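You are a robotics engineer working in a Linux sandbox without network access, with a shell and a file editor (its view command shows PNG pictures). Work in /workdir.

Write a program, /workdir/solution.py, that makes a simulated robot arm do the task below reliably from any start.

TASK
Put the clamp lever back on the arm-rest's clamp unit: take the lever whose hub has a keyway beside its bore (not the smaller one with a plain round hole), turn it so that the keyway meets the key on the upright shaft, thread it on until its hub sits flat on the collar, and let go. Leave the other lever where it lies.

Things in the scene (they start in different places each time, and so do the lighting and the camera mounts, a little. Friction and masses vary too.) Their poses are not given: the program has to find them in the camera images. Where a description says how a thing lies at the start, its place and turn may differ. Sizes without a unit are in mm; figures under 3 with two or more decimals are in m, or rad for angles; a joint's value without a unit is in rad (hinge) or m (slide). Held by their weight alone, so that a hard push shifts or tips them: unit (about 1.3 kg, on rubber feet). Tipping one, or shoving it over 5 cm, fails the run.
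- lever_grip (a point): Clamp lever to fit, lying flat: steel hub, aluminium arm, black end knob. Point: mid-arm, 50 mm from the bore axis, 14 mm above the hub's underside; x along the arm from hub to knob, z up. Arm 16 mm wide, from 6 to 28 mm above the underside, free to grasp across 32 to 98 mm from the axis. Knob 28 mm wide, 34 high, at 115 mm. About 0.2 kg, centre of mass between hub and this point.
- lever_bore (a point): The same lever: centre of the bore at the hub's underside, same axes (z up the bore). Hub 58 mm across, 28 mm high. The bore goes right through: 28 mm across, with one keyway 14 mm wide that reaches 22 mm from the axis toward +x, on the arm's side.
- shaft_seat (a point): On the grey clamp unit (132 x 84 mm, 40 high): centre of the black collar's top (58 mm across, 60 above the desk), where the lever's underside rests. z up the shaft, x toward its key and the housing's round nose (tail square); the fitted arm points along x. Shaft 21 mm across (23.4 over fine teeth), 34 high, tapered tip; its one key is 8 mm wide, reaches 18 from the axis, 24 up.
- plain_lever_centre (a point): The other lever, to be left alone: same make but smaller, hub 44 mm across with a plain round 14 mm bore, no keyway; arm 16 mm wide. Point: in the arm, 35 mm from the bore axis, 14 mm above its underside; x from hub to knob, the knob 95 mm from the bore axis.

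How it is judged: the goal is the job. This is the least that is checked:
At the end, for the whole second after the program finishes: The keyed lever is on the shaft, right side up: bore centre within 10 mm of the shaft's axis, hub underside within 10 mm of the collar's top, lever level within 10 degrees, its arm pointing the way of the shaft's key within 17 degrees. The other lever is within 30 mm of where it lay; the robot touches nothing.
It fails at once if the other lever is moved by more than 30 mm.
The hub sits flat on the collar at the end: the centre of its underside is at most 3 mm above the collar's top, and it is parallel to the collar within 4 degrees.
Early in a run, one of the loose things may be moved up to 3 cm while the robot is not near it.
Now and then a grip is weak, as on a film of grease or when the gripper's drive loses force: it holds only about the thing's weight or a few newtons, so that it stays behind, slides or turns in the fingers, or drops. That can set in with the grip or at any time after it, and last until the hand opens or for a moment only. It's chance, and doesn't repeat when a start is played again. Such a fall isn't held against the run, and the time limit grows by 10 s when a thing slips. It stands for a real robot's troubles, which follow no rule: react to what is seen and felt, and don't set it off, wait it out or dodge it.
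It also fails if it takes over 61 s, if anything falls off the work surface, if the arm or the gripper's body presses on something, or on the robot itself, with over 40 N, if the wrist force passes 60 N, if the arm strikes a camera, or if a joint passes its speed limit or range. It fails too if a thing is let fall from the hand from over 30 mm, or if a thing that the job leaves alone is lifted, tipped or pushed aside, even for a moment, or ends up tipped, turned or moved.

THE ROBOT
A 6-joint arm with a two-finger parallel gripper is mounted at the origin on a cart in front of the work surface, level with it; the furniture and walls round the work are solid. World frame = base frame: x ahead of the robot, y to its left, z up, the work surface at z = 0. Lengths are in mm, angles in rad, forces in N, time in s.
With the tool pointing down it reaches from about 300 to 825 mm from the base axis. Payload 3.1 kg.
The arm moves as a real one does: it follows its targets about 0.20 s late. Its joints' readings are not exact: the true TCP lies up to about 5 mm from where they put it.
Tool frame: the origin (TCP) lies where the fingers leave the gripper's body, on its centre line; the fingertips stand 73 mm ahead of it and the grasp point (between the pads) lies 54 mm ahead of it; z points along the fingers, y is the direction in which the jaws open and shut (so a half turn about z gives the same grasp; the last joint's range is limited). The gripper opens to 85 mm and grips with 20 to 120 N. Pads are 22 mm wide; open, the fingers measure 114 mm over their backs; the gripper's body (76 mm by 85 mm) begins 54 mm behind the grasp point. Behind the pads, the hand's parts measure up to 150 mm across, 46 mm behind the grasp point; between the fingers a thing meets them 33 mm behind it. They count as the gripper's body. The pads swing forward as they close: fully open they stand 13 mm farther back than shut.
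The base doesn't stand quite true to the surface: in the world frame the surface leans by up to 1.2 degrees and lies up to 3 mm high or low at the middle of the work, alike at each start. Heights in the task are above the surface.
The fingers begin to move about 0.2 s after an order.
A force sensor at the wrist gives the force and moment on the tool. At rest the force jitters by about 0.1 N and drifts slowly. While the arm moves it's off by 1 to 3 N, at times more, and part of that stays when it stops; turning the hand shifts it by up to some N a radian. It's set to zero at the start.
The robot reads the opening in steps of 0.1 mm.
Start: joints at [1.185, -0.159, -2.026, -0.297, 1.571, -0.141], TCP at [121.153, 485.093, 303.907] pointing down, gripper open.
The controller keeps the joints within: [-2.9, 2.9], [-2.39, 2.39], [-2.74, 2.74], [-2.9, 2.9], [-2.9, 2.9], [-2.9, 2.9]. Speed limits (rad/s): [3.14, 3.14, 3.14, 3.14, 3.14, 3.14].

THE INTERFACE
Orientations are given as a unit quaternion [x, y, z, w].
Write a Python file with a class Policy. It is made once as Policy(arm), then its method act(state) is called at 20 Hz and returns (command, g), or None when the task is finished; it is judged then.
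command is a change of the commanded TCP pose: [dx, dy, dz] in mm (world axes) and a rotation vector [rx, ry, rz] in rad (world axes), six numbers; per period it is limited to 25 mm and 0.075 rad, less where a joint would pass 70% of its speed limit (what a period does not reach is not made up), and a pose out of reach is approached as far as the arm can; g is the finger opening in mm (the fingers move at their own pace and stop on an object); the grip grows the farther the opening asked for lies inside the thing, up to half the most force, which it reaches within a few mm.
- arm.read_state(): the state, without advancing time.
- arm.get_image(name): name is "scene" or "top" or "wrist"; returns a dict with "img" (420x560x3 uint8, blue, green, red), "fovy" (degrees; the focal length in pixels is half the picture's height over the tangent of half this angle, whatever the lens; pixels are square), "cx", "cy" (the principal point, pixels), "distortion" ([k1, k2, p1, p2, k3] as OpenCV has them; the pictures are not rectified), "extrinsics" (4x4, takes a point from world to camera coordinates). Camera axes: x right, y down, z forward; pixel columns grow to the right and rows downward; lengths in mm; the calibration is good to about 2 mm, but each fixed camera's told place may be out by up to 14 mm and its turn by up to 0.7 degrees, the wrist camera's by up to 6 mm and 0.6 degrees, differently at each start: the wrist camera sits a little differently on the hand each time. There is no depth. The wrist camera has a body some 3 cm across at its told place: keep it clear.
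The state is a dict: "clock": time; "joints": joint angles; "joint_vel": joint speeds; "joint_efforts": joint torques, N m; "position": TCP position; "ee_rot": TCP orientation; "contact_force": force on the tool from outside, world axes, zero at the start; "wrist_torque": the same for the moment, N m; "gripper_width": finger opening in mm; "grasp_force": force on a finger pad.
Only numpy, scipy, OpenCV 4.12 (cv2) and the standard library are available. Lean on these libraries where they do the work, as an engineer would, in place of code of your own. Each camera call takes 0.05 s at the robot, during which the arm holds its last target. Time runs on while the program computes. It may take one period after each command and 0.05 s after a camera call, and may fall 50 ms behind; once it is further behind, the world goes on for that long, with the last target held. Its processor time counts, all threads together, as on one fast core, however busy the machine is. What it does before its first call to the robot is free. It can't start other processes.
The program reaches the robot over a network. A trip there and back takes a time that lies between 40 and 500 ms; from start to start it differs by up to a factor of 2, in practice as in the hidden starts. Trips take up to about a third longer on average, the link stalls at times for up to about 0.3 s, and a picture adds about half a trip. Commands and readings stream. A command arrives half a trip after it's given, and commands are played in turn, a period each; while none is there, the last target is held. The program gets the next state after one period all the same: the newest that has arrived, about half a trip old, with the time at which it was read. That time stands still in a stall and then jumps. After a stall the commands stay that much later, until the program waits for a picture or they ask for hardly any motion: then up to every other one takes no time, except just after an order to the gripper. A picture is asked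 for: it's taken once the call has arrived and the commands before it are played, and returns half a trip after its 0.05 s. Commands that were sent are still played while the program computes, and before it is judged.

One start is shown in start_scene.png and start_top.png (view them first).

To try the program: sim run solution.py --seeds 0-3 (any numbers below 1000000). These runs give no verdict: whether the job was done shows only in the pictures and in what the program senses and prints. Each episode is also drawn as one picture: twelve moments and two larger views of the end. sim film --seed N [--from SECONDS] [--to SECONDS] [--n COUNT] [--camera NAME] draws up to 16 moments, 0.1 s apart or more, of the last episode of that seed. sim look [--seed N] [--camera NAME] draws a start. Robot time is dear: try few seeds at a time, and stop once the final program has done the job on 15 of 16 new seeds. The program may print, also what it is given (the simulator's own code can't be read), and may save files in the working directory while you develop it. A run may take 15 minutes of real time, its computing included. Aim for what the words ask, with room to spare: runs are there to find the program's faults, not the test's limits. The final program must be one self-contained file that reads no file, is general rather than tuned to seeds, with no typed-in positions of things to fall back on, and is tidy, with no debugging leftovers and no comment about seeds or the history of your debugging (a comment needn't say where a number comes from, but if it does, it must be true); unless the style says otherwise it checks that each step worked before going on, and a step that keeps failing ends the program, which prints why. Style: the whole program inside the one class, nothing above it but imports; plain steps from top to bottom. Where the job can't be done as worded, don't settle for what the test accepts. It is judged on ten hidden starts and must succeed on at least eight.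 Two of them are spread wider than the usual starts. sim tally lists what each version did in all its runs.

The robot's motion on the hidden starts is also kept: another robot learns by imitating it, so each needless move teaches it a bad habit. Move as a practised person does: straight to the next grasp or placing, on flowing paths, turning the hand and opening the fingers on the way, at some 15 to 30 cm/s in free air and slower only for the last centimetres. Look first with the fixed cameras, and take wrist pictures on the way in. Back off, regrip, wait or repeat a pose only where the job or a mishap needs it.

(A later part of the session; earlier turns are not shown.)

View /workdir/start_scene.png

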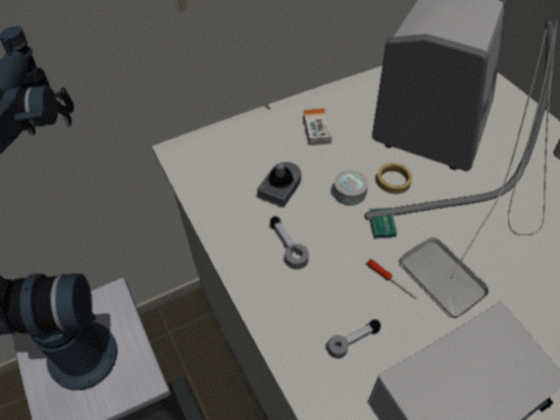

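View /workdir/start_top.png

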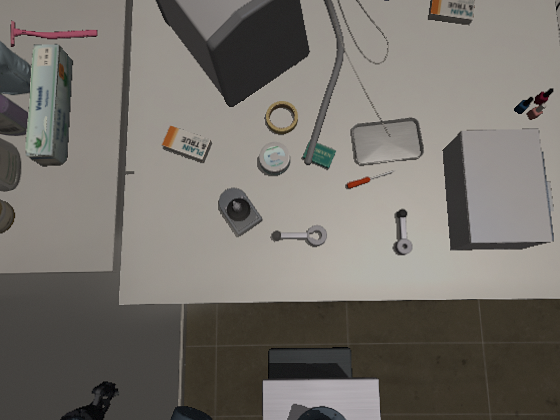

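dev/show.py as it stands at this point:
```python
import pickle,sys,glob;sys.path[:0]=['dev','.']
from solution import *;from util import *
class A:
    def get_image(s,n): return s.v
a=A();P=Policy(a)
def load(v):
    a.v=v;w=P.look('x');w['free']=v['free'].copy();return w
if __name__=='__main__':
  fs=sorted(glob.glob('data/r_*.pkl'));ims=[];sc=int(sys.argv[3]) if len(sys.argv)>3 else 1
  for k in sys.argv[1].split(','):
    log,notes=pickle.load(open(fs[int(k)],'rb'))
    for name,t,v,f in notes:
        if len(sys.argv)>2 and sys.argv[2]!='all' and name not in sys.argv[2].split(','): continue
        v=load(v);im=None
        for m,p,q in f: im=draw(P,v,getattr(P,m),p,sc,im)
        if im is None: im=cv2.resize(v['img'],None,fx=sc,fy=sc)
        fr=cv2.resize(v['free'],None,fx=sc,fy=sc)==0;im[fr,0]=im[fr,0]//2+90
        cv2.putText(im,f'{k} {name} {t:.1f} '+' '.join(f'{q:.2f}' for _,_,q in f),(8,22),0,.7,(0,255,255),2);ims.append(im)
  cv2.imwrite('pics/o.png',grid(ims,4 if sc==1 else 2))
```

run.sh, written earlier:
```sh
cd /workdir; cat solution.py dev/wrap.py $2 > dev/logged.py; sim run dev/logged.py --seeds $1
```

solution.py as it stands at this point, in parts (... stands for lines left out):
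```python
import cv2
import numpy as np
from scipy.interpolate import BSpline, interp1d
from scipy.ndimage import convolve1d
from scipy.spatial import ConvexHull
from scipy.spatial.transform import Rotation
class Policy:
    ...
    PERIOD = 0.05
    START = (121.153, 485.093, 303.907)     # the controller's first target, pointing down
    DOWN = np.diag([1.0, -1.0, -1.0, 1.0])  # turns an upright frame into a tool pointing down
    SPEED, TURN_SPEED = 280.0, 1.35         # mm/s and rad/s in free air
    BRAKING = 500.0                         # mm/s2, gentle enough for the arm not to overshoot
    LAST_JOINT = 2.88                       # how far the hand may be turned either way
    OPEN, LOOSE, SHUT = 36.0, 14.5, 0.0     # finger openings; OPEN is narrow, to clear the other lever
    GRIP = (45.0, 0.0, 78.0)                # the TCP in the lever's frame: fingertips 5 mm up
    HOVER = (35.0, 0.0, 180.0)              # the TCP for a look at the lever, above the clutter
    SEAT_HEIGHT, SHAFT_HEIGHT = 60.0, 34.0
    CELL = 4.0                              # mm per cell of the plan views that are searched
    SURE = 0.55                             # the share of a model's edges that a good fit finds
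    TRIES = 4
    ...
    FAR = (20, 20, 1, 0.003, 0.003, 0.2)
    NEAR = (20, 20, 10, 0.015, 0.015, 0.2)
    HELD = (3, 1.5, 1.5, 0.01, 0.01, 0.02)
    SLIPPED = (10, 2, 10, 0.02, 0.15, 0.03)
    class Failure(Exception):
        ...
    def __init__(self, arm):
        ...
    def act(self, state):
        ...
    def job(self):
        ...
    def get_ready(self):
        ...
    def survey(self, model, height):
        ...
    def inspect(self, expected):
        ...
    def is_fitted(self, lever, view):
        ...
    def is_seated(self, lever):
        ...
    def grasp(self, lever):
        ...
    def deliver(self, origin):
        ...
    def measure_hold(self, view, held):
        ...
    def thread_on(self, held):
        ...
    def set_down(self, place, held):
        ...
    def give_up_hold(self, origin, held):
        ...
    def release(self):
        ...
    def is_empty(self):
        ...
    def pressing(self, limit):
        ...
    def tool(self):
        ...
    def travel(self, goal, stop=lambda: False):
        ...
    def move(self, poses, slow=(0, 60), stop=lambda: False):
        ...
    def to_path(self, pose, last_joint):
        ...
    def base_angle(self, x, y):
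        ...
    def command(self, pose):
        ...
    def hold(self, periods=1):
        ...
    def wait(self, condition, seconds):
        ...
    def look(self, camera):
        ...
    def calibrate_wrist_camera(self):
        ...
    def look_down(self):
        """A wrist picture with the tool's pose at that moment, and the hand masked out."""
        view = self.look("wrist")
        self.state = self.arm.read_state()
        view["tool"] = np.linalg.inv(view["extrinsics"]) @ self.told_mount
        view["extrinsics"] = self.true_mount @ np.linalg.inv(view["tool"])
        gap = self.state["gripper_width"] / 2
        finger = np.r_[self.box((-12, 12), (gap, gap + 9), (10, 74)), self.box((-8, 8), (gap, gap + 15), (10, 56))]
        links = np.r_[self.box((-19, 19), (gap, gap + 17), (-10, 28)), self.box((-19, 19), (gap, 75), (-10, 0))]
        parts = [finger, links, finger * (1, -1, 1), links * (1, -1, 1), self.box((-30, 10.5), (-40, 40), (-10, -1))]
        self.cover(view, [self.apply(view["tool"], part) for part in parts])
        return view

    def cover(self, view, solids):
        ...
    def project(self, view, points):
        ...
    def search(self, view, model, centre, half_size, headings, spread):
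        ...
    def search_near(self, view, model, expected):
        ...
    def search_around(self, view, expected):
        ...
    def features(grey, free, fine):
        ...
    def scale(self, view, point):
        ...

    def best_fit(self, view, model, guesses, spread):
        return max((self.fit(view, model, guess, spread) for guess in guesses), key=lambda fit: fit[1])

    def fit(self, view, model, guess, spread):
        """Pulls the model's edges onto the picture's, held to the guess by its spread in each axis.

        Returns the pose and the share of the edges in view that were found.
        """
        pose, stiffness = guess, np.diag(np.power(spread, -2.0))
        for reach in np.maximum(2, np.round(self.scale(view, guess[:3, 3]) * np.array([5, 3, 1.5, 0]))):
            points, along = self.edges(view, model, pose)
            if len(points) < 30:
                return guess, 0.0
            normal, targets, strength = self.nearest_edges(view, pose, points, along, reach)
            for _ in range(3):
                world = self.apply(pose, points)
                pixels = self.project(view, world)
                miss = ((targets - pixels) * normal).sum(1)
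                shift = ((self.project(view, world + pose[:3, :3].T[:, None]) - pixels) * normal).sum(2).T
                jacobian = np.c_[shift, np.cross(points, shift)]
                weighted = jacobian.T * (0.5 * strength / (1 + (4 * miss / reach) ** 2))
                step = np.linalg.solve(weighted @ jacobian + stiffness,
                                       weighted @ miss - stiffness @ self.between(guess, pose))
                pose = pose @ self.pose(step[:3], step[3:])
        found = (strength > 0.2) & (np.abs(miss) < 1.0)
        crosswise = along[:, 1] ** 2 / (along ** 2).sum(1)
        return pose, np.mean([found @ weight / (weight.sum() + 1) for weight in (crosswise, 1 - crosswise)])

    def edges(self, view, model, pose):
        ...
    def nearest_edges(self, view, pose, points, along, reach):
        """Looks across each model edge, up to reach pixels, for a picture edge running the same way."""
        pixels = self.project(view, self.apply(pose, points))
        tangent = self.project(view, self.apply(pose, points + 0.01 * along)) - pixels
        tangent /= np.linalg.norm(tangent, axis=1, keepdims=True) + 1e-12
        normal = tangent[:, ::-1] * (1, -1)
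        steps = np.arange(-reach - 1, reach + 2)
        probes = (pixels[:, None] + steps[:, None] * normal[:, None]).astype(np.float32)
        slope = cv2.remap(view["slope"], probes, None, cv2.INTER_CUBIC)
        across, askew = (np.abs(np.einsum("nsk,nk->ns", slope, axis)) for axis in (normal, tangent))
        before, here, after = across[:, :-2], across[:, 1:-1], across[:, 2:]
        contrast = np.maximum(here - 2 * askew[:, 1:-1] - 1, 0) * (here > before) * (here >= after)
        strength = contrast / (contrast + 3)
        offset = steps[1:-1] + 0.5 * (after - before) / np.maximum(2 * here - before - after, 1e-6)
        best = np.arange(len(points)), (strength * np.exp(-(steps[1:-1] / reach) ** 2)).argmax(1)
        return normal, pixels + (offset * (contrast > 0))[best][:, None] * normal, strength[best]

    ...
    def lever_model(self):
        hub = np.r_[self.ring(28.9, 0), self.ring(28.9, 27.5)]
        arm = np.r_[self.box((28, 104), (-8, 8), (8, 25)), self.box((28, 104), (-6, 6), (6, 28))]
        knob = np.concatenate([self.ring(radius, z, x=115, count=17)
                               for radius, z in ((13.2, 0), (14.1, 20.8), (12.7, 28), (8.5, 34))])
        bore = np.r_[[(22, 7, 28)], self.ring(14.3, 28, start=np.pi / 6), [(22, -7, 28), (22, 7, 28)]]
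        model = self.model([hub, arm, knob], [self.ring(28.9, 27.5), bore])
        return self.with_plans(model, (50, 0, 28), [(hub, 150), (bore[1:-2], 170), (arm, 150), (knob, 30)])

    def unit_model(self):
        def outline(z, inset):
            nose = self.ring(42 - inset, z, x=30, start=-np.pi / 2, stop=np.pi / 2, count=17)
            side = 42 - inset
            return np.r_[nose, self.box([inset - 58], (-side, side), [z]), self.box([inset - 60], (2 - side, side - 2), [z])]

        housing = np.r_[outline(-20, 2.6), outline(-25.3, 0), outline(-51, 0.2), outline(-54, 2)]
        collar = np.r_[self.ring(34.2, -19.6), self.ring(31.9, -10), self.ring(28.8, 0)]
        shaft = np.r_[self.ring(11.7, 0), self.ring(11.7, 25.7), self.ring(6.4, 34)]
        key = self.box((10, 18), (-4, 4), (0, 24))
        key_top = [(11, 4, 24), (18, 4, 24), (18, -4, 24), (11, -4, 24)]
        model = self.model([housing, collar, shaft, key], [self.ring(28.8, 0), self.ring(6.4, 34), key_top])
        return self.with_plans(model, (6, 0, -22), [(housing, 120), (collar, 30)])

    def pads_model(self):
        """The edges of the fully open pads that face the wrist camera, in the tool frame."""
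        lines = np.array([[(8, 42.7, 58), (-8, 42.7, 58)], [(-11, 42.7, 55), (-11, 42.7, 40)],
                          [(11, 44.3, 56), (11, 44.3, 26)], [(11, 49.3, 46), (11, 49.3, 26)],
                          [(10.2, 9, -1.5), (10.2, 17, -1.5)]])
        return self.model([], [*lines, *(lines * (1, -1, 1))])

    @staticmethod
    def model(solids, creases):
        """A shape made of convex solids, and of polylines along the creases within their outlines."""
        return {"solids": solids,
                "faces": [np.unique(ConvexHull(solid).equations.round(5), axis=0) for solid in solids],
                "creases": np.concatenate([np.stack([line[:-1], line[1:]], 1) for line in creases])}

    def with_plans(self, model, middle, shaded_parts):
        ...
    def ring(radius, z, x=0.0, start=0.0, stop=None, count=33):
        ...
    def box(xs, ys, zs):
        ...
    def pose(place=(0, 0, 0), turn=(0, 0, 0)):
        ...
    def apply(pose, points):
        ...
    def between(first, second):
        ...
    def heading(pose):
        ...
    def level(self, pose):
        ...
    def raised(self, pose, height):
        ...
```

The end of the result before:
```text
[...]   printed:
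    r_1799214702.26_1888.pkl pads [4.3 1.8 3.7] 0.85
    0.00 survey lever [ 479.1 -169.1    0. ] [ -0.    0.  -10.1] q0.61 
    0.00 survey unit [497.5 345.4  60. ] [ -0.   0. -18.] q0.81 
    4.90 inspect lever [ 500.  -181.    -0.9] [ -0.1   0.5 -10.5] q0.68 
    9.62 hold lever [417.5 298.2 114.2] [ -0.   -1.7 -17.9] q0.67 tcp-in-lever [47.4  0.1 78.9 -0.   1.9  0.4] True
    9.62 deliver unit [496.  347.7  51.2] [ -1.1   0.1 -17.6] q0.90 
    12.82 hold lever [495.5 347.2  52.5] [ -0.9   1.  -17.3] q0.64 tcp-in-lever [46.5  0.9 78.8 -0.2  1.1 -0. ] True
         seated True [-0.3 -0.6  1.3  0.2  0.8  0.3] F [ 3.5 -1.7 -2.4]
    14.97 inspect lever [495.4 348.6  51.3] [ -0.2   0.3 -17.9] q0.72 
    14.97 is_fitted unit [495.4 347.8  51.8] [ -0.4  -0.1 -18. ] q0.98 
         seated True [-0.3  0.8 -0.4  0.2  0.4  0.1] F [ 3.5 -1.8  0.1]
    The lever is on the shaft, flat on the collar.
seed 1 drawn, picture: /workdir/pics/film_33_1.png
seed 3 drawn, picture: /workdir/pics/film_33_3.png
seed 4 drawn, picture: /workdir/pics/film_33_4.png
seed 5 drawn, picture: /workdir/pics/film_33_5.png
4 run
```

```bash
cd /workdir; python3 dev/show.py 0,1,2,3 inspect,hold
```

View /workdir/pics/o.png

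View /workdir/pics/film_33_3.png

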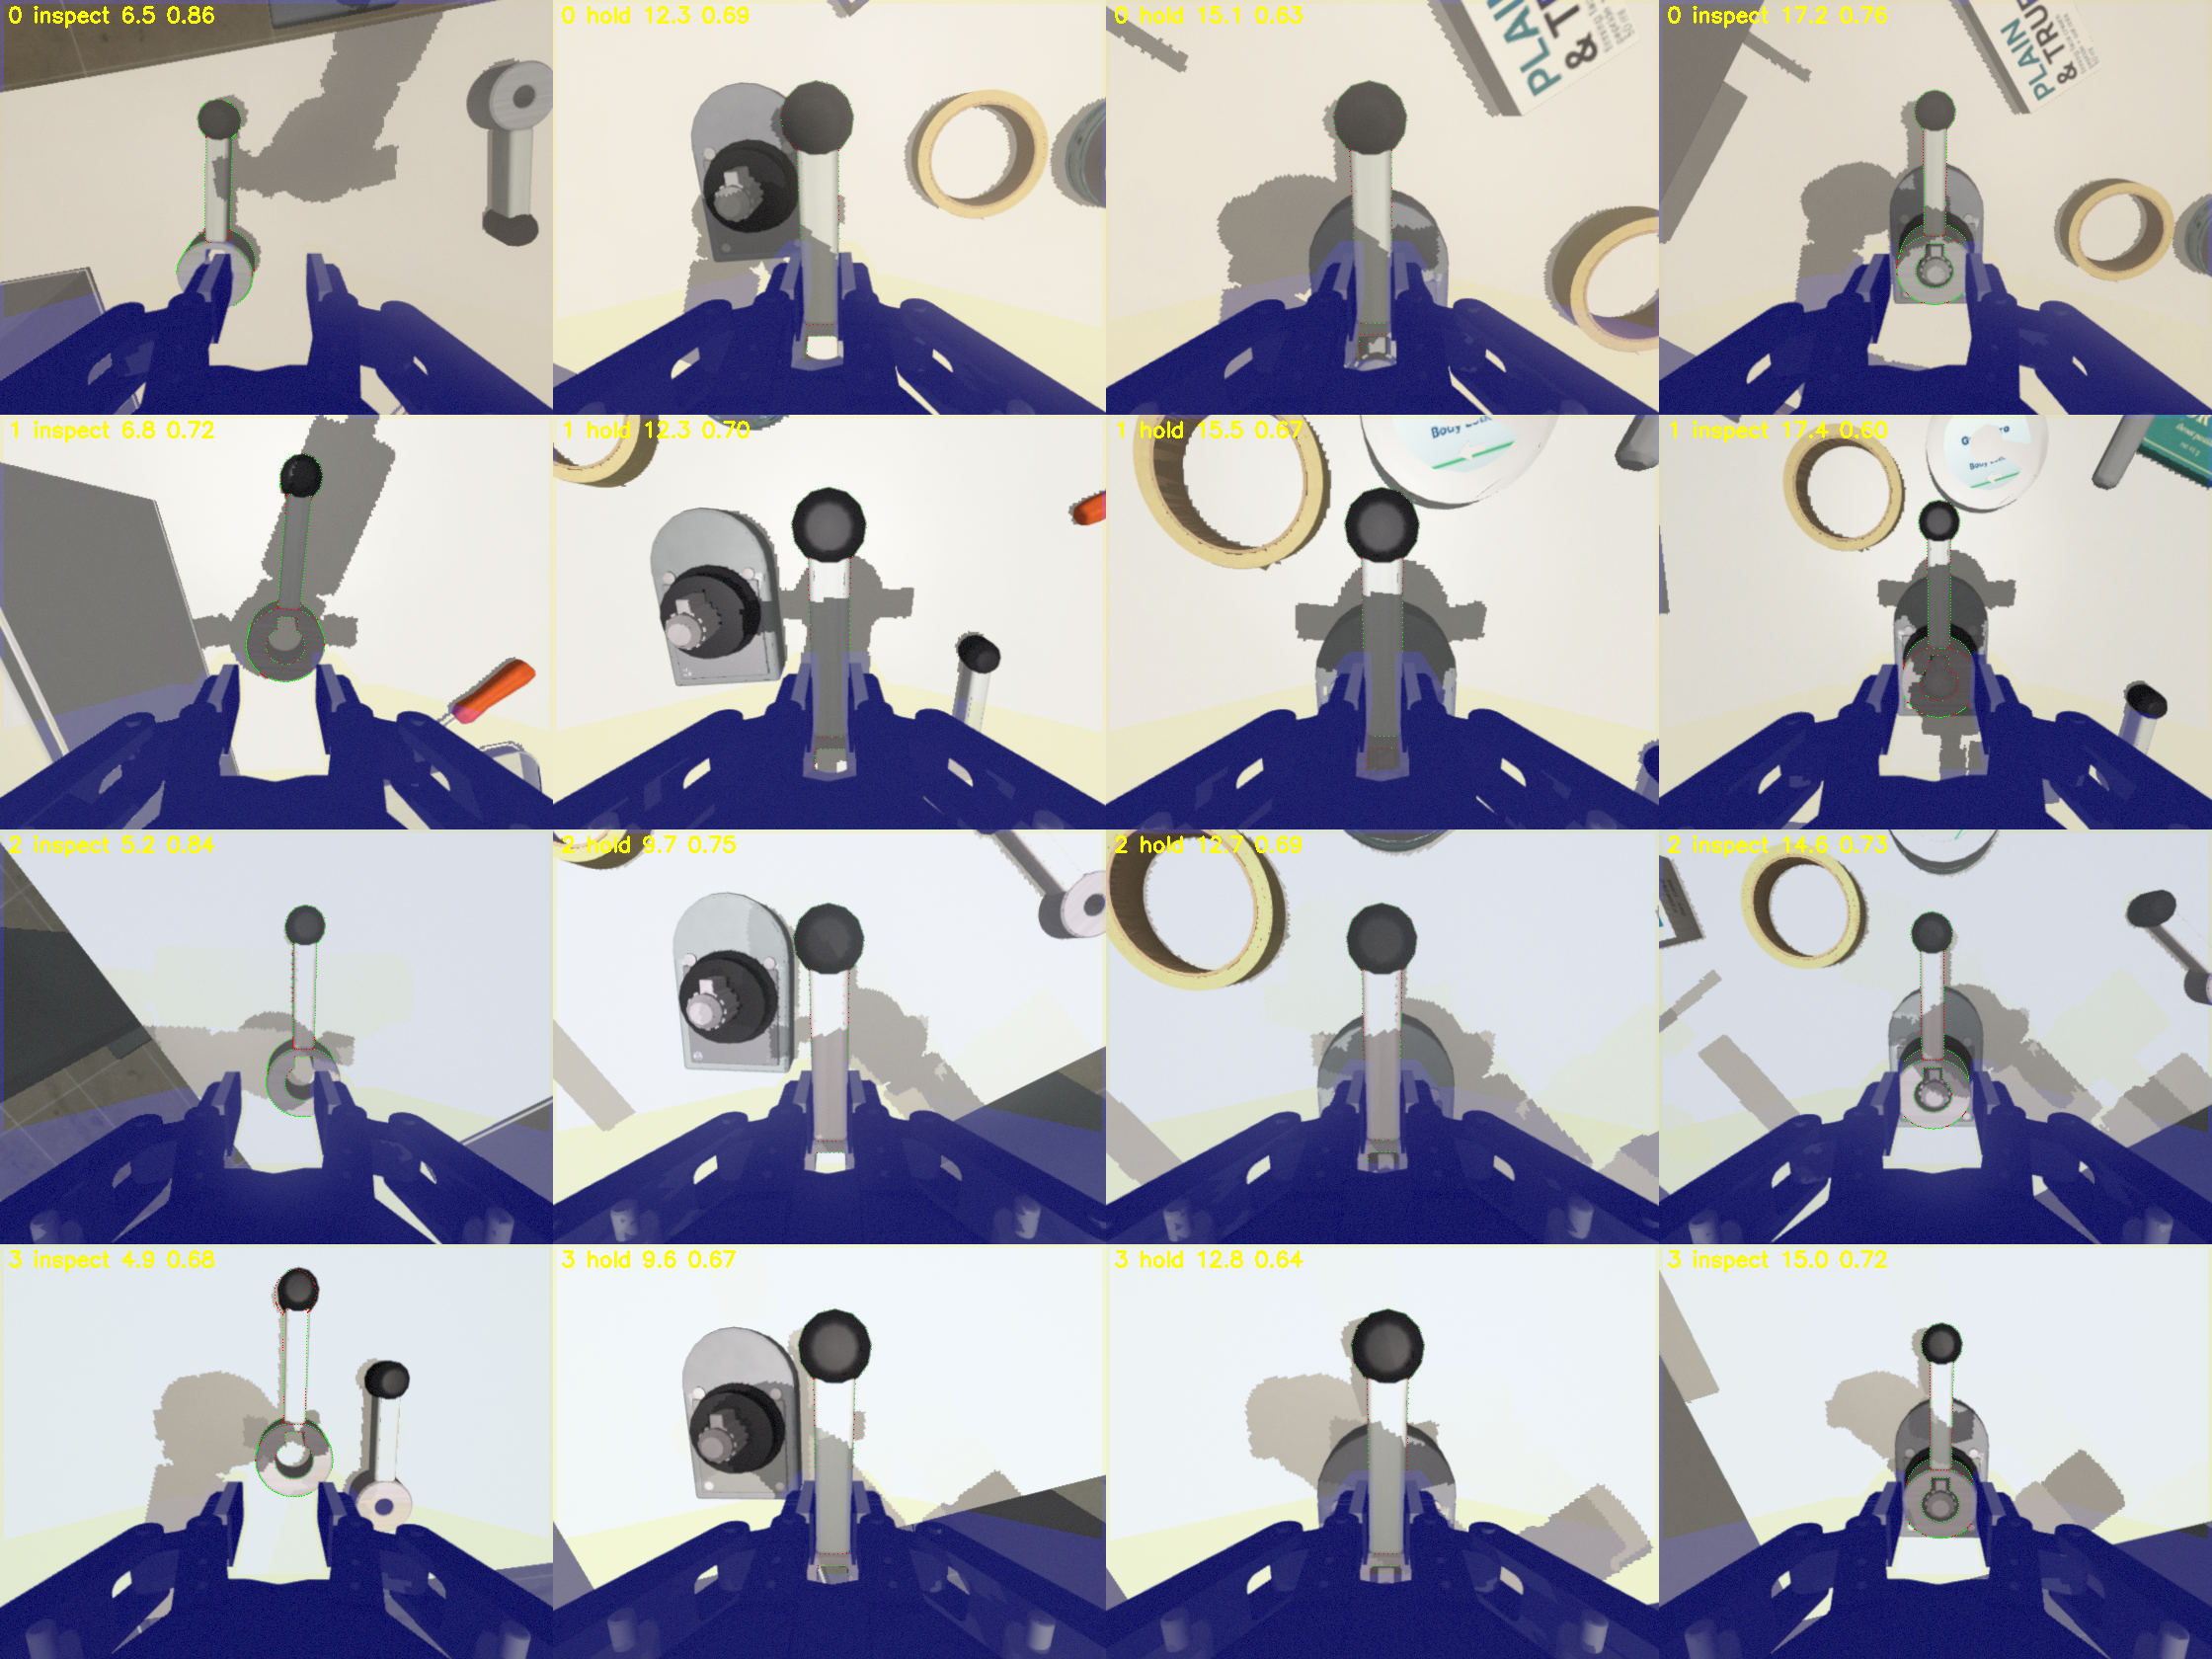

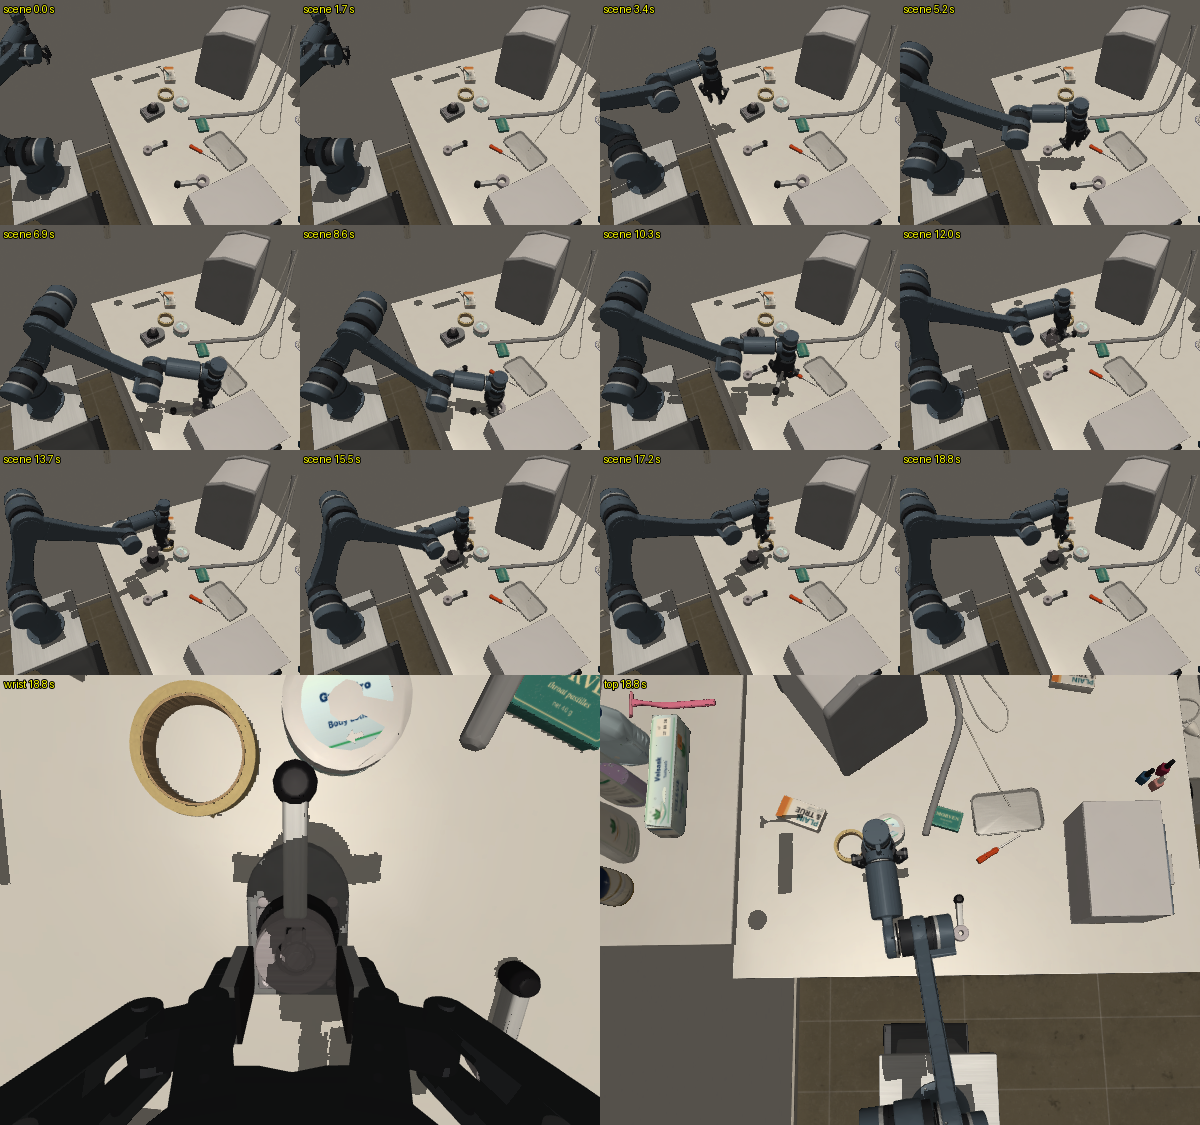

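```bash
cd /workdir; python3 - <<'E'
import sys;sys.path[:0]=['dev','.']
from show import *
ims=[]
for f in sorted(glob.glob('data/r_*.pkl')):
    log,notes=pickle.load(open(f,'rb'))
    for n in notes:
        if n[0]=='hold':
            v=load(n[2]);ims.append(draw(P,v,P.lever,n[3][0][1],5)[250:1950,1180:1620]);break
cv2.imwrite('pics/o.png',np.hstack(ims))
E
```

View /workdir/pics/o.png

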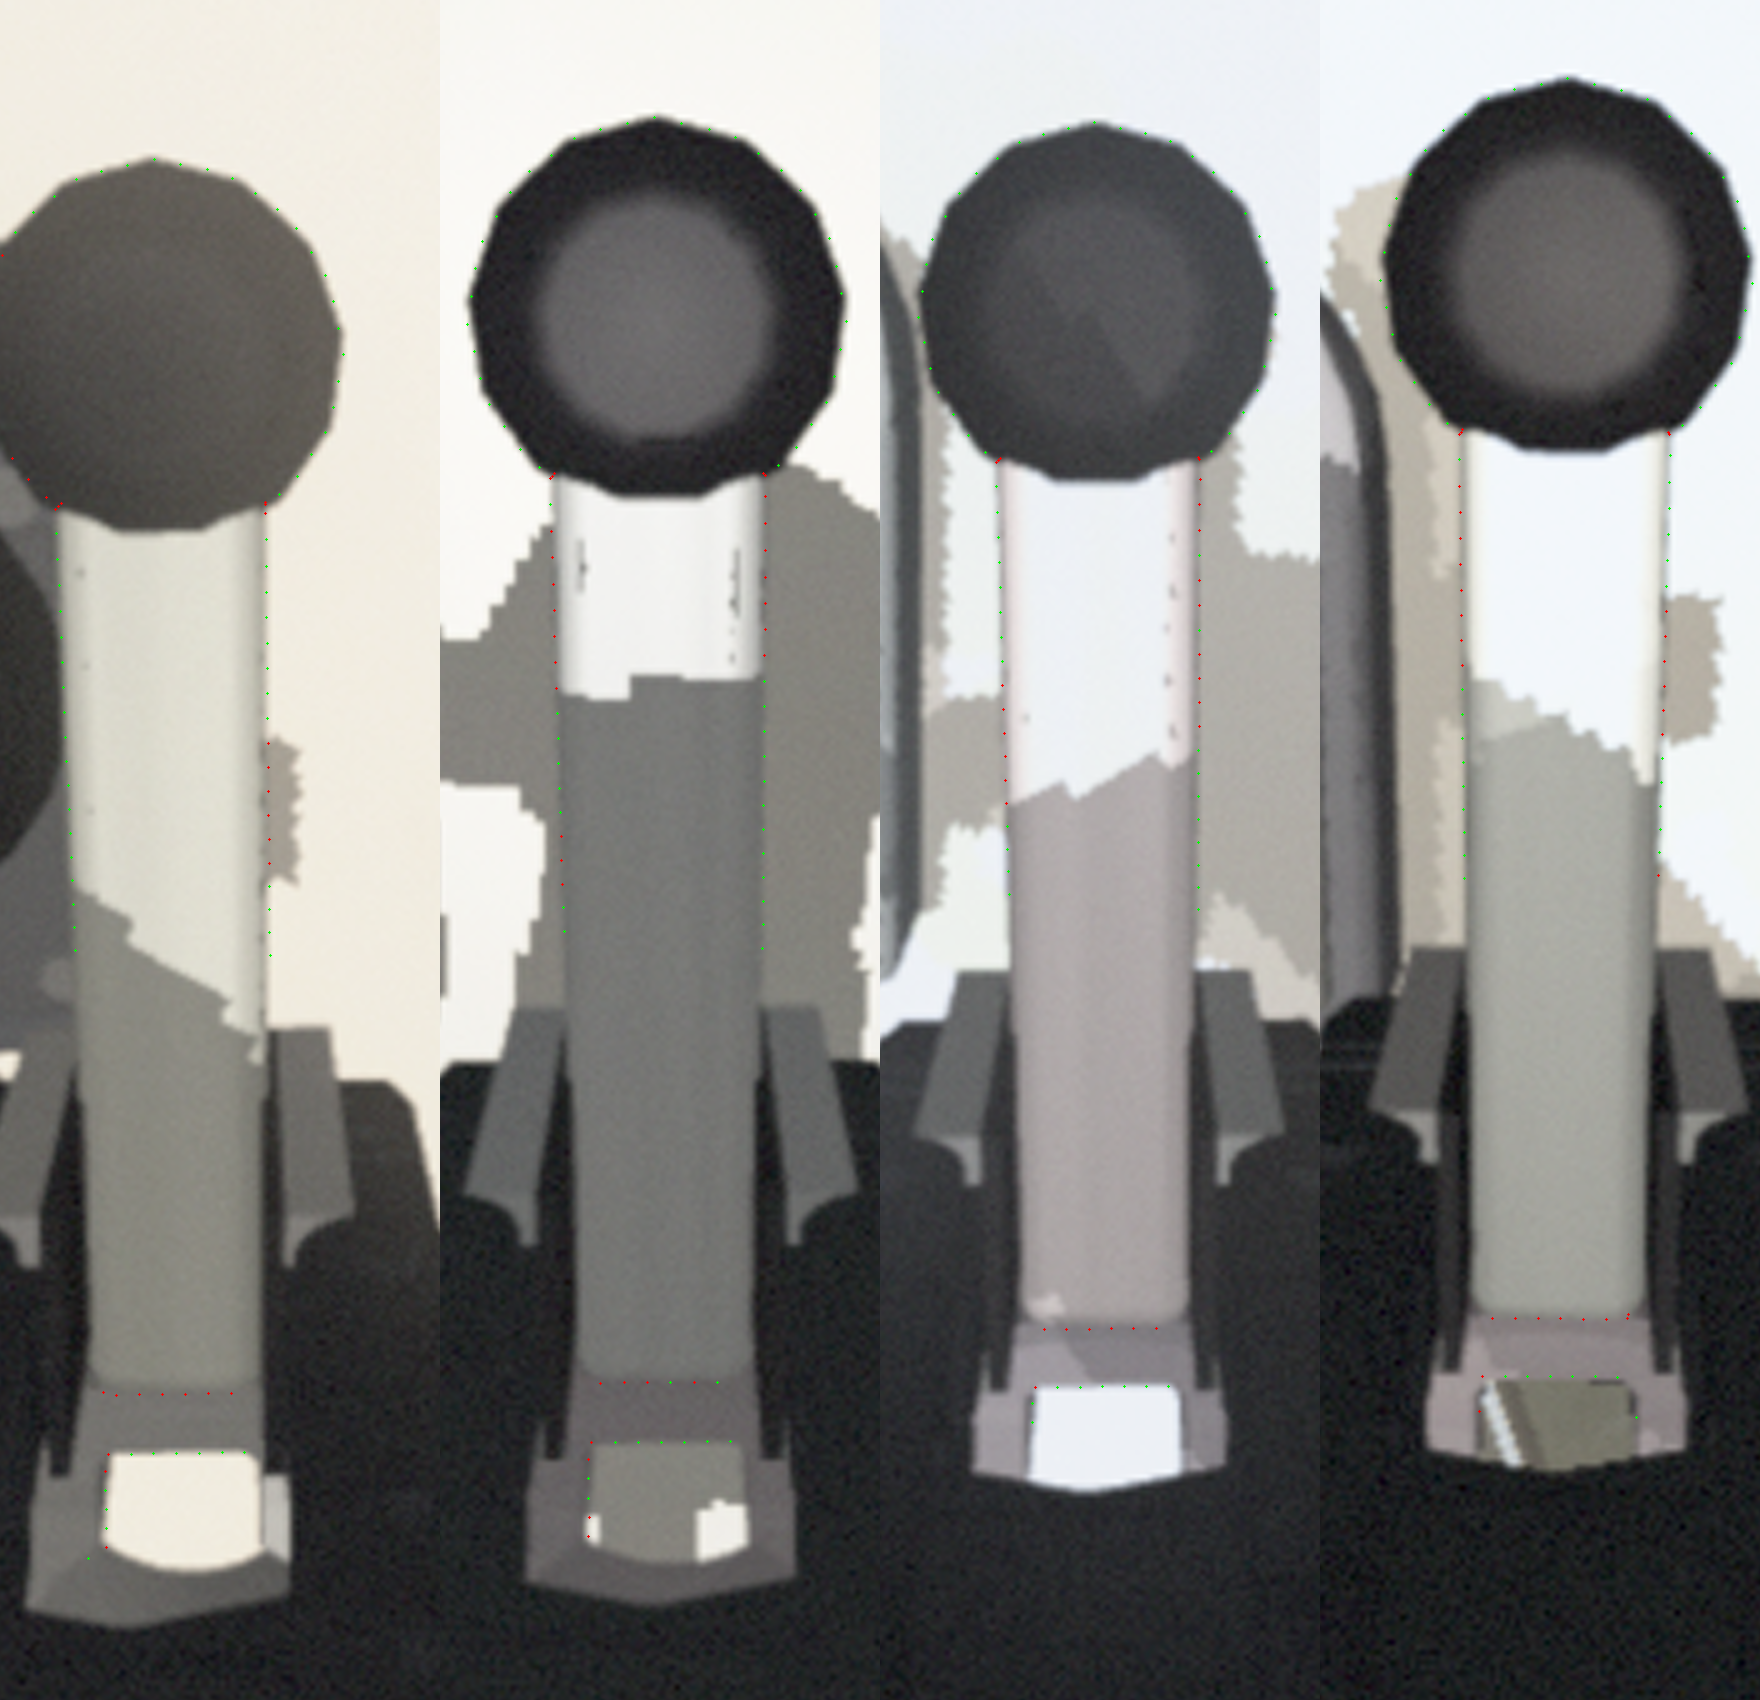

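```bash
cd /workdir; python3 - <<'E'
s=open('solution.py').read()
s=s.replace("""        arm = np.r_[self.box((28, 104), (-8, 8), (8, 25)), self.box((28, 104), (-6, 6), (6, 28))]
""","""        arm = np.r_[self.box((25, 106), (-7.9, 7.9), (8, 25.5)), self.box((28, 106), (-6, 6), (6, 28)),
                    self.box([25], (-6, 6), [27])]
""")
s=s.replace("[self.ring(28.9, 27.5), bore])","[self.ring(28.9, 27.5), bore, self.ring(13, 28, x=115, start=2.65, count=5)])")
s=s.replace("""        found = (strength > 0.2) & (np.abs(miss) < 1.0)""","""        found = (strength > 0.15) & (np.abs(miss) < max(1.0, 0.65 * scale))""")
s=s.replace("""        for reach in np.maximum(2, np.round(self.scale(view, guess[:3, 3]) * np.array([5, 3, 1.5, 0]))):""","""        scale = self.scale(view, guess[:3, 3])
        for reach in np.maximum(2, np.round(scale * np.array([5, 3, 1.5, 0.8]))):""")
s=s.replace("np.maximum(here - 2 * askew[:, 1:-1] - 1, 0)","np.maximum(here - 2 * askew[:, 1:-1] - 0.5, 0)")
s=s.replace('gap = self.state["gripper_width"] / 2','gap = self.state["gripper_width"] / 2 + 0.7')
open('solution.py','w').write(s)
E
cat > dev/q.py <<'E'
import sys;sys.path[:0]=['dev','.']
from show import *
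np.set_printoptions(precision=2,suppress=True,linewidth=200)
rng=np.random.default_rng(0)
for f in sorted(glob.glob('data/r_*.pkl'))[int(sys.argv[1]):]:
    log,notes=pickle.load(open(f,'rb'))
    for name,t,v,fs in notes:
        m,p,q=fs[0];v=load(v);M=getattr(P,m)
        if name=='survey': continue
        if name=='hold':
            g=v['tool']@np.linalg.inv(P.pose(P.GRIP)@P.DOWN)
            p2,q2=P.fit(v,M,g,P.HELD)
            bad=[P.fit(v,M,g@P.pose((x,0,0)),P.HELD)[1] for x in(-30,-20,-12,12,20)]
            print(name,round(q,2),round(q2,2),np.array(bad),P.between(p2,v['tool']@P.DOWN)*[1,1,1,57,57,57])
        else:
            p2,q2=P.fit(v,M,p,P.NEAR)
            bad=[P.fit(v,M,p@P.pose((x,y,0),(0,0,a)),P.NEAR)[1] for x,y,a in[(-20,0,0),(20,0,0),(0,16,0),(0,0,.3),(0,0,3.14),(115,0,3.14)]]
            print(name,m,round(q,2),round(q2,2),np.array(bad),P.between(p,p2)*[1,1,1,57,57,57])
E
python3 dev/q.py 0
```

```text
inspect lever 0.86 0.92 [0.25 0.17 0.14 0.48 0.76 0.22] [ 0.07 -0.07  0.03 -0.1  -0.04 -0.01]
hold 0.69 0.76 [0.1  0.12 0.27 0.3  0.15] [44.19  0.38 79.46 -0.11 -0.23 -0.67]
deliver unit 0.82 0.84 [0.18 0.14 0.11 0.84 0.58 0.  ] [ 0.03  0.    0.01 -0.04  0.07  0.04]
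hold 0.63 0.67 [0.08 0.13 0.2  0.27 0.16] [44.17  0.07 79.37 -0.09 -0.26 -0.35]
inspect lever 0.76 0.78 [0.21 0.3  0.2  0.48 0.52 0.24] [-0.03 -0.01  0.23 -0.01  0.42  0.01]
is_fitted unit 0.95 0.95 [0.16 0.24 0.21 0.33 0.34 0.03] [-0.07 -0.05  0.05  0.1  -0.14 -0.02]
inspect lever 0.72 0.86 [0.16 0.19 0.18 0.57 0.53 0.23] [ 0.09  0.22 -0.04  0.55 -0.01 -0.05]
hold 0.7 0.81 [0.15 0.14 0.25 0.23 0.18] [44.44  0.24 78.82 -0.04 -0.11 -0.42]
deliver unit 0.81 0.81 [0.2  0.15 0.15 0.6  0.56 0.03] [ 0.01  0.02 -0.01 -0.05  0.04  0.02]
hold 0.67 0.78 [0.17 0.22 0.32 0.29 0.18] [44.45  0.01 78.7  -0.02 -0.13 -0.22]
inspect lever 0.6 0.74 [0.21 0.26 0.18 0.36 0.38 0.27] [-0.02 -0.06  0.26 -0.15  0.59  0.01]
is_fitted unit 0.94 0.94 [0.25 0.22 0.17 0.4  0.32 0.07] [-0.09  0.02  0.05 -0.06 -0.15  0.04]
inspect lever 0.84 0.88 [0.21 0.22 0.15 0.54 0.68 0.25] [ 0.01  0.15  0.27  0.39  0.33 -0.03]
hold 0.75 0.78 [0.16 0.19 0.16 0.26 0.16] [44.69 -0.2  78.95  0.04 -0.14 -0.22]
deliver unit 0.89 0.89 [0.25 0.16 0.2  0.61 0.57 0.  ] [-0.01  0.05 -0.04 -0.08 -0.    0.  ]
hold 0.69 0.82 [0.11 0.18 0.18 0.31 0.21] [44.56 -0.73 79.15  0.09 -0.2   0.1 ]
inspect lever 0.73 0.73 [0.22 0.27 0.24 0.44 0.56 0.2 ] [ 0.03 -0.26  0.47 -0.28  0.32  0.04]
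is_fitted unit 0.97 0.97 [0.15 0.22 0.14 0.73 0.32 0.03] [-0.09  0.02  0.05 -0.04 -0.15  0.02]
inspect lever 0.68 0.82 [0.17 0.21 0.16 0.58 0.62 0.29] [ 0.67  0.05  1.81 -0.08  0.17 -1.02]
hold 0.67 0.85 [0.19 0.24 0.3  0.18 0.22] [45.2  -0.02 78.28  0.04  0.02  0.48]
deliver unit 0.9 0.91 [0.24 0.17 0.16 0.64 0.65 0.  ] [-0.    0.04 -0.02 -0.07  0.01  0.01]
hold 0.64 0.82 [0.1  0.16 0.21 0.18 0.17] [45.08  0.75 78.51 -0.07 -0.07  0.1 ]
inspect lever 0.72 0.76 [0.23 0.31 0.23 0.46 0.56 0.22] [ 0.05 -0.08  0.25 -0.18  0.2   0.03]
is_fitted unit 0.98 0.98 [0.44 0.22 0.15 0.68 0.32 0.05] [-0.11  0.04  0.05 -0.13 -0.19  0.08]
```

```bash
cd /workdir; python3 - <<'E'
s=open('solution.py').read()
s=s.replace("""        crosswise = along[:, 1] ** 2 / (along ** 2).sum(1)
        return pose, np.mean([found @ weight / (weight.sum() + 1) for weight in (crosswise, 1 - crosswise)])
""","""        part = np.digitize(points[:, 0], model["cuts"])
        return pose, np.mean(np.bincount(part, found, 3) / (np.bincount(part, minlength=3) + 1))
""")
s=s.replace("Returns the pose and the share of the edges in view that were found.","Returns the pose and its quality: the share of the edges found, averaged over the three parts.")
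s=s.replace("start=2.65, count=5)])","start=2.65, count=5)], (30, 100))").replace("self.ring(6.4, 34), key_top])","self.ring(6.4, 34), key_top], (-35, 35))").replace("*(lines * (1, -1, 1))])","*(lines * (1, -1, 1))], (-9, 9))")
s=s.replace('def model(solids, creases):','def model(solids, creases, cuts):').replace('''within their outlines."""
        return {"solids": solids,''','''within their outlines.

        The two cuts along x divide it into the parts that a fit must each explain.
        """
        return {"solids": solids, "cuts": cuts,''')
open('solution.py','w').write(s)
E
python3 dev/q.py 0 | cut -c1-75; bash dev/run.sh 6-13 | grep -v drawn
```

```text
inspect lever 0.86 0.92 [0.36 0.3  0.18 0.33 0.27 0.26] [ 0.07 -0.07  0.03 
hold 0.69 0.72 [0.16 0.16 0.32 0.39 0.18] [44.19  0.38 79.46 -0.11 -0.23 -0
deliver unit 0.82 0.91 [0.12 0.18 0.21 0.91 0.31 0.  ] [ 0.03  0.    0.01 -
hold 0.63 0.63 [0.13 0.39 0.37 0.39 0.16] [44.17  0.07 79.37 -0.09 -0.26 -0
inspect lever 0.76 0.75 [0.27 0.29 0.23 0.27 0.22 0.36] [-0.03 -0.01  0.23 
is_fitted unit 0.95 0.94 [0.32 0.14 0.34 0.26 0.33 0.03] [-0.07 -0.05  0.05
inspect lever 0.72 0.87 [0.26 0.29 0.25 0.29 0.25 0.38] [ 0.09  0.22 -0.04 
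hold 0.7 0.74 [0.22 0.21 0.3  0.34 0.16] [44.44  0.24 78.82 -0.04 -0.11 -0.
deliver unit 0.81 0.82 [0.14 0.14 0.25 0.43 0.3  0.02] [ 0.01  0.02 -0.01 -
hold 0.67 0.68 [0.3  0.34 0.35 0.48 0.2 ] [44.45  0.01 78.7  -0.02 -0.13 -0
inspect lever 0.6 0.8 [0.32 0.31 0.22 0.21 0.16 0.38] [-0.02 -0.06  0.26 -0
is_fitted unit 0.94 0.93 [0.45 0.2  0.29 0.31 0.33 0.05] [-0.09  0.02  0.05
inspect lever 0.84 0.86 [0.26 0.3  0.16 0.3  0.26 0.42] [ 0.01  0.15  0.27 
hold 0.75 0.68 [0.32 0.32 0.19 0.33 0.18] [44.69 -0.2  78.95  0.04 -0.14 -0
deliver unit 0.89 0.94 [0.15 0.2  0.25 0.43 0.3  0.  ] [-0.01  0.05 -0.04 -
hold 0.69 0.72 [0.17 0.24 0.21 0.5  0.19] [44.56 -0.73 79.15  0.09 -0.2   0
inspect lever 0.73 0.71 [0.35 0.27 0.22 0.25 0.22 0.29] [ 0.03 -0.26  0.47 
is_fitted unit 0.97 0.96 [0.25 0.16 0.26 0.67 0.34 0.05] [-0.09  0.02  0.05
inspect lever 0.68 0.74 [0.27 0.28 0.22 0.33 0.27 0.45] [ 0.67  0.05  1.81 
hold 0.67 0.76 [0.34 0.32 0.35 0.2  0.22] [45.2  -0.02 78.28  0.04  0.02  0
deliver unit 0.9 0.95 [0.17 0.21 0.27 0.45 0.31 0.01] [-0.    0.04 -0.02 -0
hold 0.64 0.73 [0.19 0.2  0.22 0.2  0.19] [45.08  0.75 78.51 -0.07 -0.07  0
inspect lever 0.72 0.72 [0.36 0.3  0.23 0.27 0.22 0.32] [ 0.05 -0.08  0.25 
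is_fitted unit 0.98 0.97 [0.39 0.15 0.29 0.58 0.34 0.07] [-0.11  0.04  0.05
seed 6: ran (15.24 s, 0.6 s of it while the program computed)
  peaks (forces smoothed over 0.04 s; joint_speed as a share of its limit): {'wrist_N': 4.43, 'joint_speed': 0.32}
  printed:
    r_1799214801.38_2066.pkl pads [-0.   2.4 -2.9] 0.91
    0.00 survey lever [ 608.3 -102.2    0.1] [ 0.   0.  38.6] q0.58 
    0.00 survey unit [437.6 121.5  60.1] [-0.   0.  -8.2] q0.71 
    4.93 inspect lever [604.1 -95.9  -0.9] [ 0.5  0.7 36.9] q0.78 
    8.95 hold lever [374.8  63.8 116.8] [ 0.1  0.  -6.5] q0.86 tcp-in-lever [45.1 -0.1 79.  -0.   0.  -0.1] True
    8.95 deliver unit [435.2 127.2  56. ] [ -0.8   0.4 -10.2] q0.93 
    11.83 hold lever [435.4 127.3  56.3] [ -0.7   0.4 -10.2] q0.79 tcp-in-lever [45.1  0.  79.5 -0.   0.  -0.2] True
         seated True [ 0.2  0.1  0.3  0.  -0.1  0. ] F [ 1.4 -5.   0.8]
    13.75 inspect lever [435.3 128.   55.5] [ -0.3   0.3 -10.1] q0.72 
    13.75 is_fitted unit [434.9 126.9  56.2] [ -0.7   0.1 -10.1] q0.90 
         seated True [ 0.2  1.2 -0.7  0.3  0.2 -0. ] F [ 2.4 -4.7  0.3]
    The lever is on the shaft, flat on the collar.
seed 7: ran (17.56 s, 0.6 s of it while the program computed)
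  peaks (forces smoothed over 0.04 s; joint_speed as a share of its limit): {'wrist_N': 5.9, 'joint_speed': 0.32}
  printed:
    r_1799214801.35_2068.pkl pads [ 0.  -1.1  0.1] 0.89
    0.00 survey lever [ 444.7 -338.2    0.1] [ 0.   0.  46.3] q0.82 
    0.00 survey unit [528.9 367.1  60.2] [ -0.    0.  -21.2] q0.87 
    5.62 inspect lever [ 436.  -335.2    3. ] [-0.1  0.6 45. ] q0.78 
    10.93 hold lever [443.6 319.3 114.3] [ -0.2   0.4 -19.4] q0.64 tcp-in-lever [44.5 -0.4 79.   0.  -0.1  0. ] True
    10.93 deliver unit [548.2 375.9  50.4] [ -1.2   0.2 -22. ] q0.92 
    13.97 hold lever [548.4 376.3  51.8] [ -1.1   0.2 -21.9] q0.69 tcp-in-lever [44.5 -0.1 79.  -0.  -0.2 -0.1] True
         seated True [ 0.   0.4  1.5  0.1 -0.   0.1] F [-2.1 -3.8  2.9]
    16.03 inspect lever [547.7 376.6  51.8] [ -0.5   0.7 -21.9] q0.72 
    16.03 is_fitted unit [548.5 375.2  52. ] [ -0.7   0.3 -22.5] q0.95 
         seated True [-1.2  1.  -0.2  0.2  0.4  0.7] F [-1.2 -3.   0.6]
    The lever is on the shaft, flat on the collar.
seed 8: ran (15.09 s, 0.6 s of it while the program computed)
  peaks (forces smoothed over 0.04 s; joint_speed as a share of its limit): {'wrist_N': 6.37, 'joint_speed': 0.39}
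  printed:
    r_1799214801.55_2065.pkl pads [-1.3 -1.8  0. ] 0.93
    0.00 survey lever [608.9  85.    0.1] [  -0.   -0. -122.] q0.74 
    0.00 survey unit [479.7 220.2  60.2] [-0.   0.  25.7] q0.81 
    4.47 inspect lever [622.5  94.4  -4.6] [  -0.    -0.1 -121.9] q0.76 
    9.13 hold lever [453.9 135.9 114.7] [-0.   0.5 20.3] q0.78 tcp-in-lever [44.6 -0.1 78.3  0.   0.1  0. ] True
    9.13 deliver unit [476.2 227.1  53.4] [-0.9  0.8 22.9] q0.92 
    11.92 hold lever [476.7 227.6  54.7] [-0.9  0.7 22.8] q0.80 tcp-in-lever [44.5 -0.2 78.4  0.1  0.   0. ] True
         seated True [ 0.7  0.3  1.3 -0.  -0.1 -0.1] F [-3.9  3.5  5.5]
    13.63 inspect lever [477.1 227.3  53.5] [-0.5  0.4 22.9] q0.69 
    13.63 is_fitted unit [476.1 226.3  54.4] [-0.7  0.6 22.7] q0.97 
         seated True [ 1.3  0.5 -1.   0.3 -0.1  0.2] F [-1.8  3.9  0.3]
    The lever is on the shaft, flat on the collar.
seed 9: ran (14.77 s, 0.64 s of it while the program computed)
  peaks (forces smoothed over 0.04 s; joint_speed as a share of its limit): {'wrist_N': 4.06, 'joint_speed': 0.51}
  printed:
    r_1799214801.42_2067.pkl pads [-0.   2.8 -0.6] 0.93
    0.00 survey lever [ 630.7 -114.1    0. ] [ -0.    0.  116.9] q0.67 
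    0.00 survey unit [671.9 249.2  60.1] [-0.   0.  21.7] q0.91 
    4.73 inspect lever [599.4 -98.3  -1.3] [  0.2   0.2 115.9] q0.74 
    8.85 hold lever [633.6 158.7 113.2] [ 0.3  0.5 25.1] q0.76 tcp-in-lever [45.5  0.6 79.5 -0.1 -0.1 -0.1] True
    8.85 deliver unit [656.2 245.3  52.5] [-0.7  0.4 22. ] q0.94 
    11.58 hold lever [656.  245.6  52.6] [-0.6  0.5 21.8] q0.73 tcp-in-lever [45.5  0.4 79.9 -0.1 -0.1  0.1] True
         seated True [-0.1  0.4  0.2  0.   0.  -0.2] F [-1.9 -2.  -1.3]
    13.31 inspect lever [656.6 246.   52.6] [-0.3  0.6 21.6] q0.75 
    13.31 is_fitted unit [656.2 244.7  52.9] [-0.7  0.2 22. ] q0.97 
         seated True [ 0.9  1.1 -0.3  0.4  0.5 -0.5] F [-1.7 -2.3  0.1]
    The lever is on the shaft, flat on the collar.
seed 10: ran (15.41 s, 0.94 s of it while the program computed)
  peaks (forces smoothed over 0.04 s; joint_speed as a share of its limit): {'wrist_N': 5.64, 'joint_speed': 0.31}
  printed:
    r_1799214822.44_2097.pkl pads [-3.4 -3.2  4.1] 0.93
    0.00 survey lever [425.2 -46.6   0.1] [  0.    0.  -76.2] q0.73 
    0.00 survey unit [648.7 143.6  60.1] [ -0.    0.  -28.7] q0.90 
    4.88 inspect lever [421.9 -54.2  -1.1] [  0.1   0.2 -75.6] q0.81 
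    8.90 hold lever [557.  109.2 114.2] [  0.1   0.5 -29.4] q0.68 tcp-in-lever [45.8  0.4 78.5 -0.1 -0.1 -0.7] True
    8.90 deliver unit [634.8 149.9  54.2] [ -0.8  -0.2 -28.3] q0.89 
    11.73 hold lever [635.5 151.1  55.3] [ -0.7   0.  -28.8] q0.66 tcp-in-lever [45.4  0.1 78.7 -0.2 -0.4 -0.3] True
         seated True [-0.   1.4  1.2  0.1  0.2 -0.4] F [2.  0.8 1.3]
    13.93 inspect lever [635.7 151.2  54.1] [ -0.2   0.3 -28.4] q0.74 
    13.93 is_fitted unit [634.6 149.8  54.1] [ -0.8  -0.4 -28.2] q0.95 
         seated True [ 0.4  1.8  0.   0.7  0.7 -0.2] F [ 2.8  1.3 -0. ]
    The lever is on the shaft, flat on the collar.
seed 11: ran (14.24 s, 0.61 s of it while the program computed)
  peaks (forces smoothed over 0.04 s; joint_speed as a share of its limit): {'wrist_N': 6.7, 'joint_speed': 0.28}
  printed:
    r_1799214824.35_2100.pkl pads [-4.6  2.   3.3] 0.94
    0.00 survey lever [509.1 119.5   0. ] [   0.     0.  -110.3] q0.67 
    0.00 survey unit [466.2 316.   60.1] [ -0.1   0.  -38.2] q0.86 
    4.31 inspect lever [527.1  98.8  -3.2] [  -0.8   -0.2 -110.6] q0.89 
    8.22 hold lever [376.5 298.6 113.3] [ -0.3   0.3 -39.9] q0.82 tcp-in-lever [45.7  0.  79.4 -0.  -0.   0.1] True
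    8.22 deliver unit [481.5 317.8  50.8] [ -1.5  -0.1 -37.9] q0.91 
    11.06 hold lever [482.1 319.   52.9] [ -1.2  -0.1 -37.7] q0.79 tcp-in-lever [45.8  0.1 79.2 -0.1  0.1 -0. ] True
         seated True [-0.2  1.3  2.2  0.3 -0.   0.1] F [-0.4  1.7  6.1]
    12.78 inspect lever [481.8 319.5  52.6] [ -0.3   0.2 -38. ] q0.73 
    12.78 is_fitted unit [481.3 317.1  53.3] [ -1.6  -0.3 -37.8] q0.96 
         seated True [-1.1  2.2 -0.6  1.2  0.5 -0.2] F [-1.1  2.9  0.1]
    The lever is on the shaft, flat on the collar.
seed 12: ran (16.86 s, 0.6 s of it while the program computed)
  peaks (forces smoothed over 0.04 s; joint_speed as a share of its limit): {'wrist_N': 5.8, 'joint_speed': 0.7}
  printed:
    r_1799214824.62_2103.pkl pads [ 2.1  0.1 -2.4] 0.92
    0.00 survey lever [ 515.9 -204.1   -0. ] [  0.    0.  142.2] q0.75 
    0.00 survey unit [605.5 372.8  60.1] [ -0.    0.  -25.8] q0.90 
    5.20 inspect lever [ 536.9 -203.3   -0.1] [  0.3   0.1 143.6] q0.81 
    10.43 hold lever [516.5 329.6 113.6] [ -0.1   0.4 -20.8] q0.76 tcp-in-lever [44.2  0.5 78.6 -0.2 -0.1 -1.8] True
    10.43 deliver unit [602.3 364.8  51. ] [ -0.8   0.1 -26.2] q0.94 
    13.32 hold lever [602.6 365.1  51.3] [ -0.8   0.1 -26.3] q0.76 tcp-in-lever [44.2  0.2 78.8 -0.2 -0.1 -1.7] True
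         seated True [ 0.   0.4  0.4  0.  -0.  -0.2] F [ 0.9  1.6 -0.3]
    15.36 inspect lever [602.4 366.6  50.7] [ -0.2   0.4 -28.2] q0.85 
    15.36 is_fitted unit [602.1 365.3  51.2] [ -0.2  -0.1 -26.4] q0.95 
         seated True [-0.4  1.3 -0.5 -0.   0.4 -1.8] F [ 1.3  1.6 -0.1]
    The lever is on the shaft, flat on the collar.
seed 13: ran (16.98 s, 0.57 s of it while the program computed)
  peaks (forces smoothed over 0.04 s; joint_speed as a share of its limit): {'wrist_N': 4.15, 'joint_speed': 0.28}
  printed:
    r_1799214825.97_2111.pkl pads [-0.2  3.3 -1.6] 0.91
    0.00 survey lever [ 656.7 -173.1    0.1] [  -0.     0.  -112.5] q0.70 
    0.00 survey unit [595.4 383.3  60.2] [ -0.    0.  -19.1] q0.87 
    5.69 inspect lever [ 639.  -179.7   -0.8] [  -0.    -0.3 -111.4] q0.70 
    10.72 hold lever [514.6 337.5 116.7] [  0.    0.1 -20.3] q0.72 tcp-in-lever [45.8 -0.2 78.8  0.   0.1  0.1] True
    10.72 deliver unit [594.4 353.6  50.7] [ -1.2  -0.2 -19.4] q0.93 
    13.57 hold lever [594.7 353.6  51.7] [ -1.1  -0.4 -19.5] q0.72 tcp-in-lever [45.9  0.1 78.8 -0.   0.2  0.2] True
         seated True [ 0.3  0.1  1.   0.1 -0.2 -0.1] F [2.9 1.7 0.8]
    15.50 inspect lever [595.  353.2  51. ] [ -0.3   0.2 -19.2] q0.82 
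    15.50 is_fitted unit [594.5 353.8  50.8] [ -1.1  -0.5 -19.6] q0.95 
         seated True [ 0.7 -0.3  0.2  0.8  0.7  0.4] F [3.3 2.4 0. ]
    The lever is on the shaft, flat on the collar.
8 run
```

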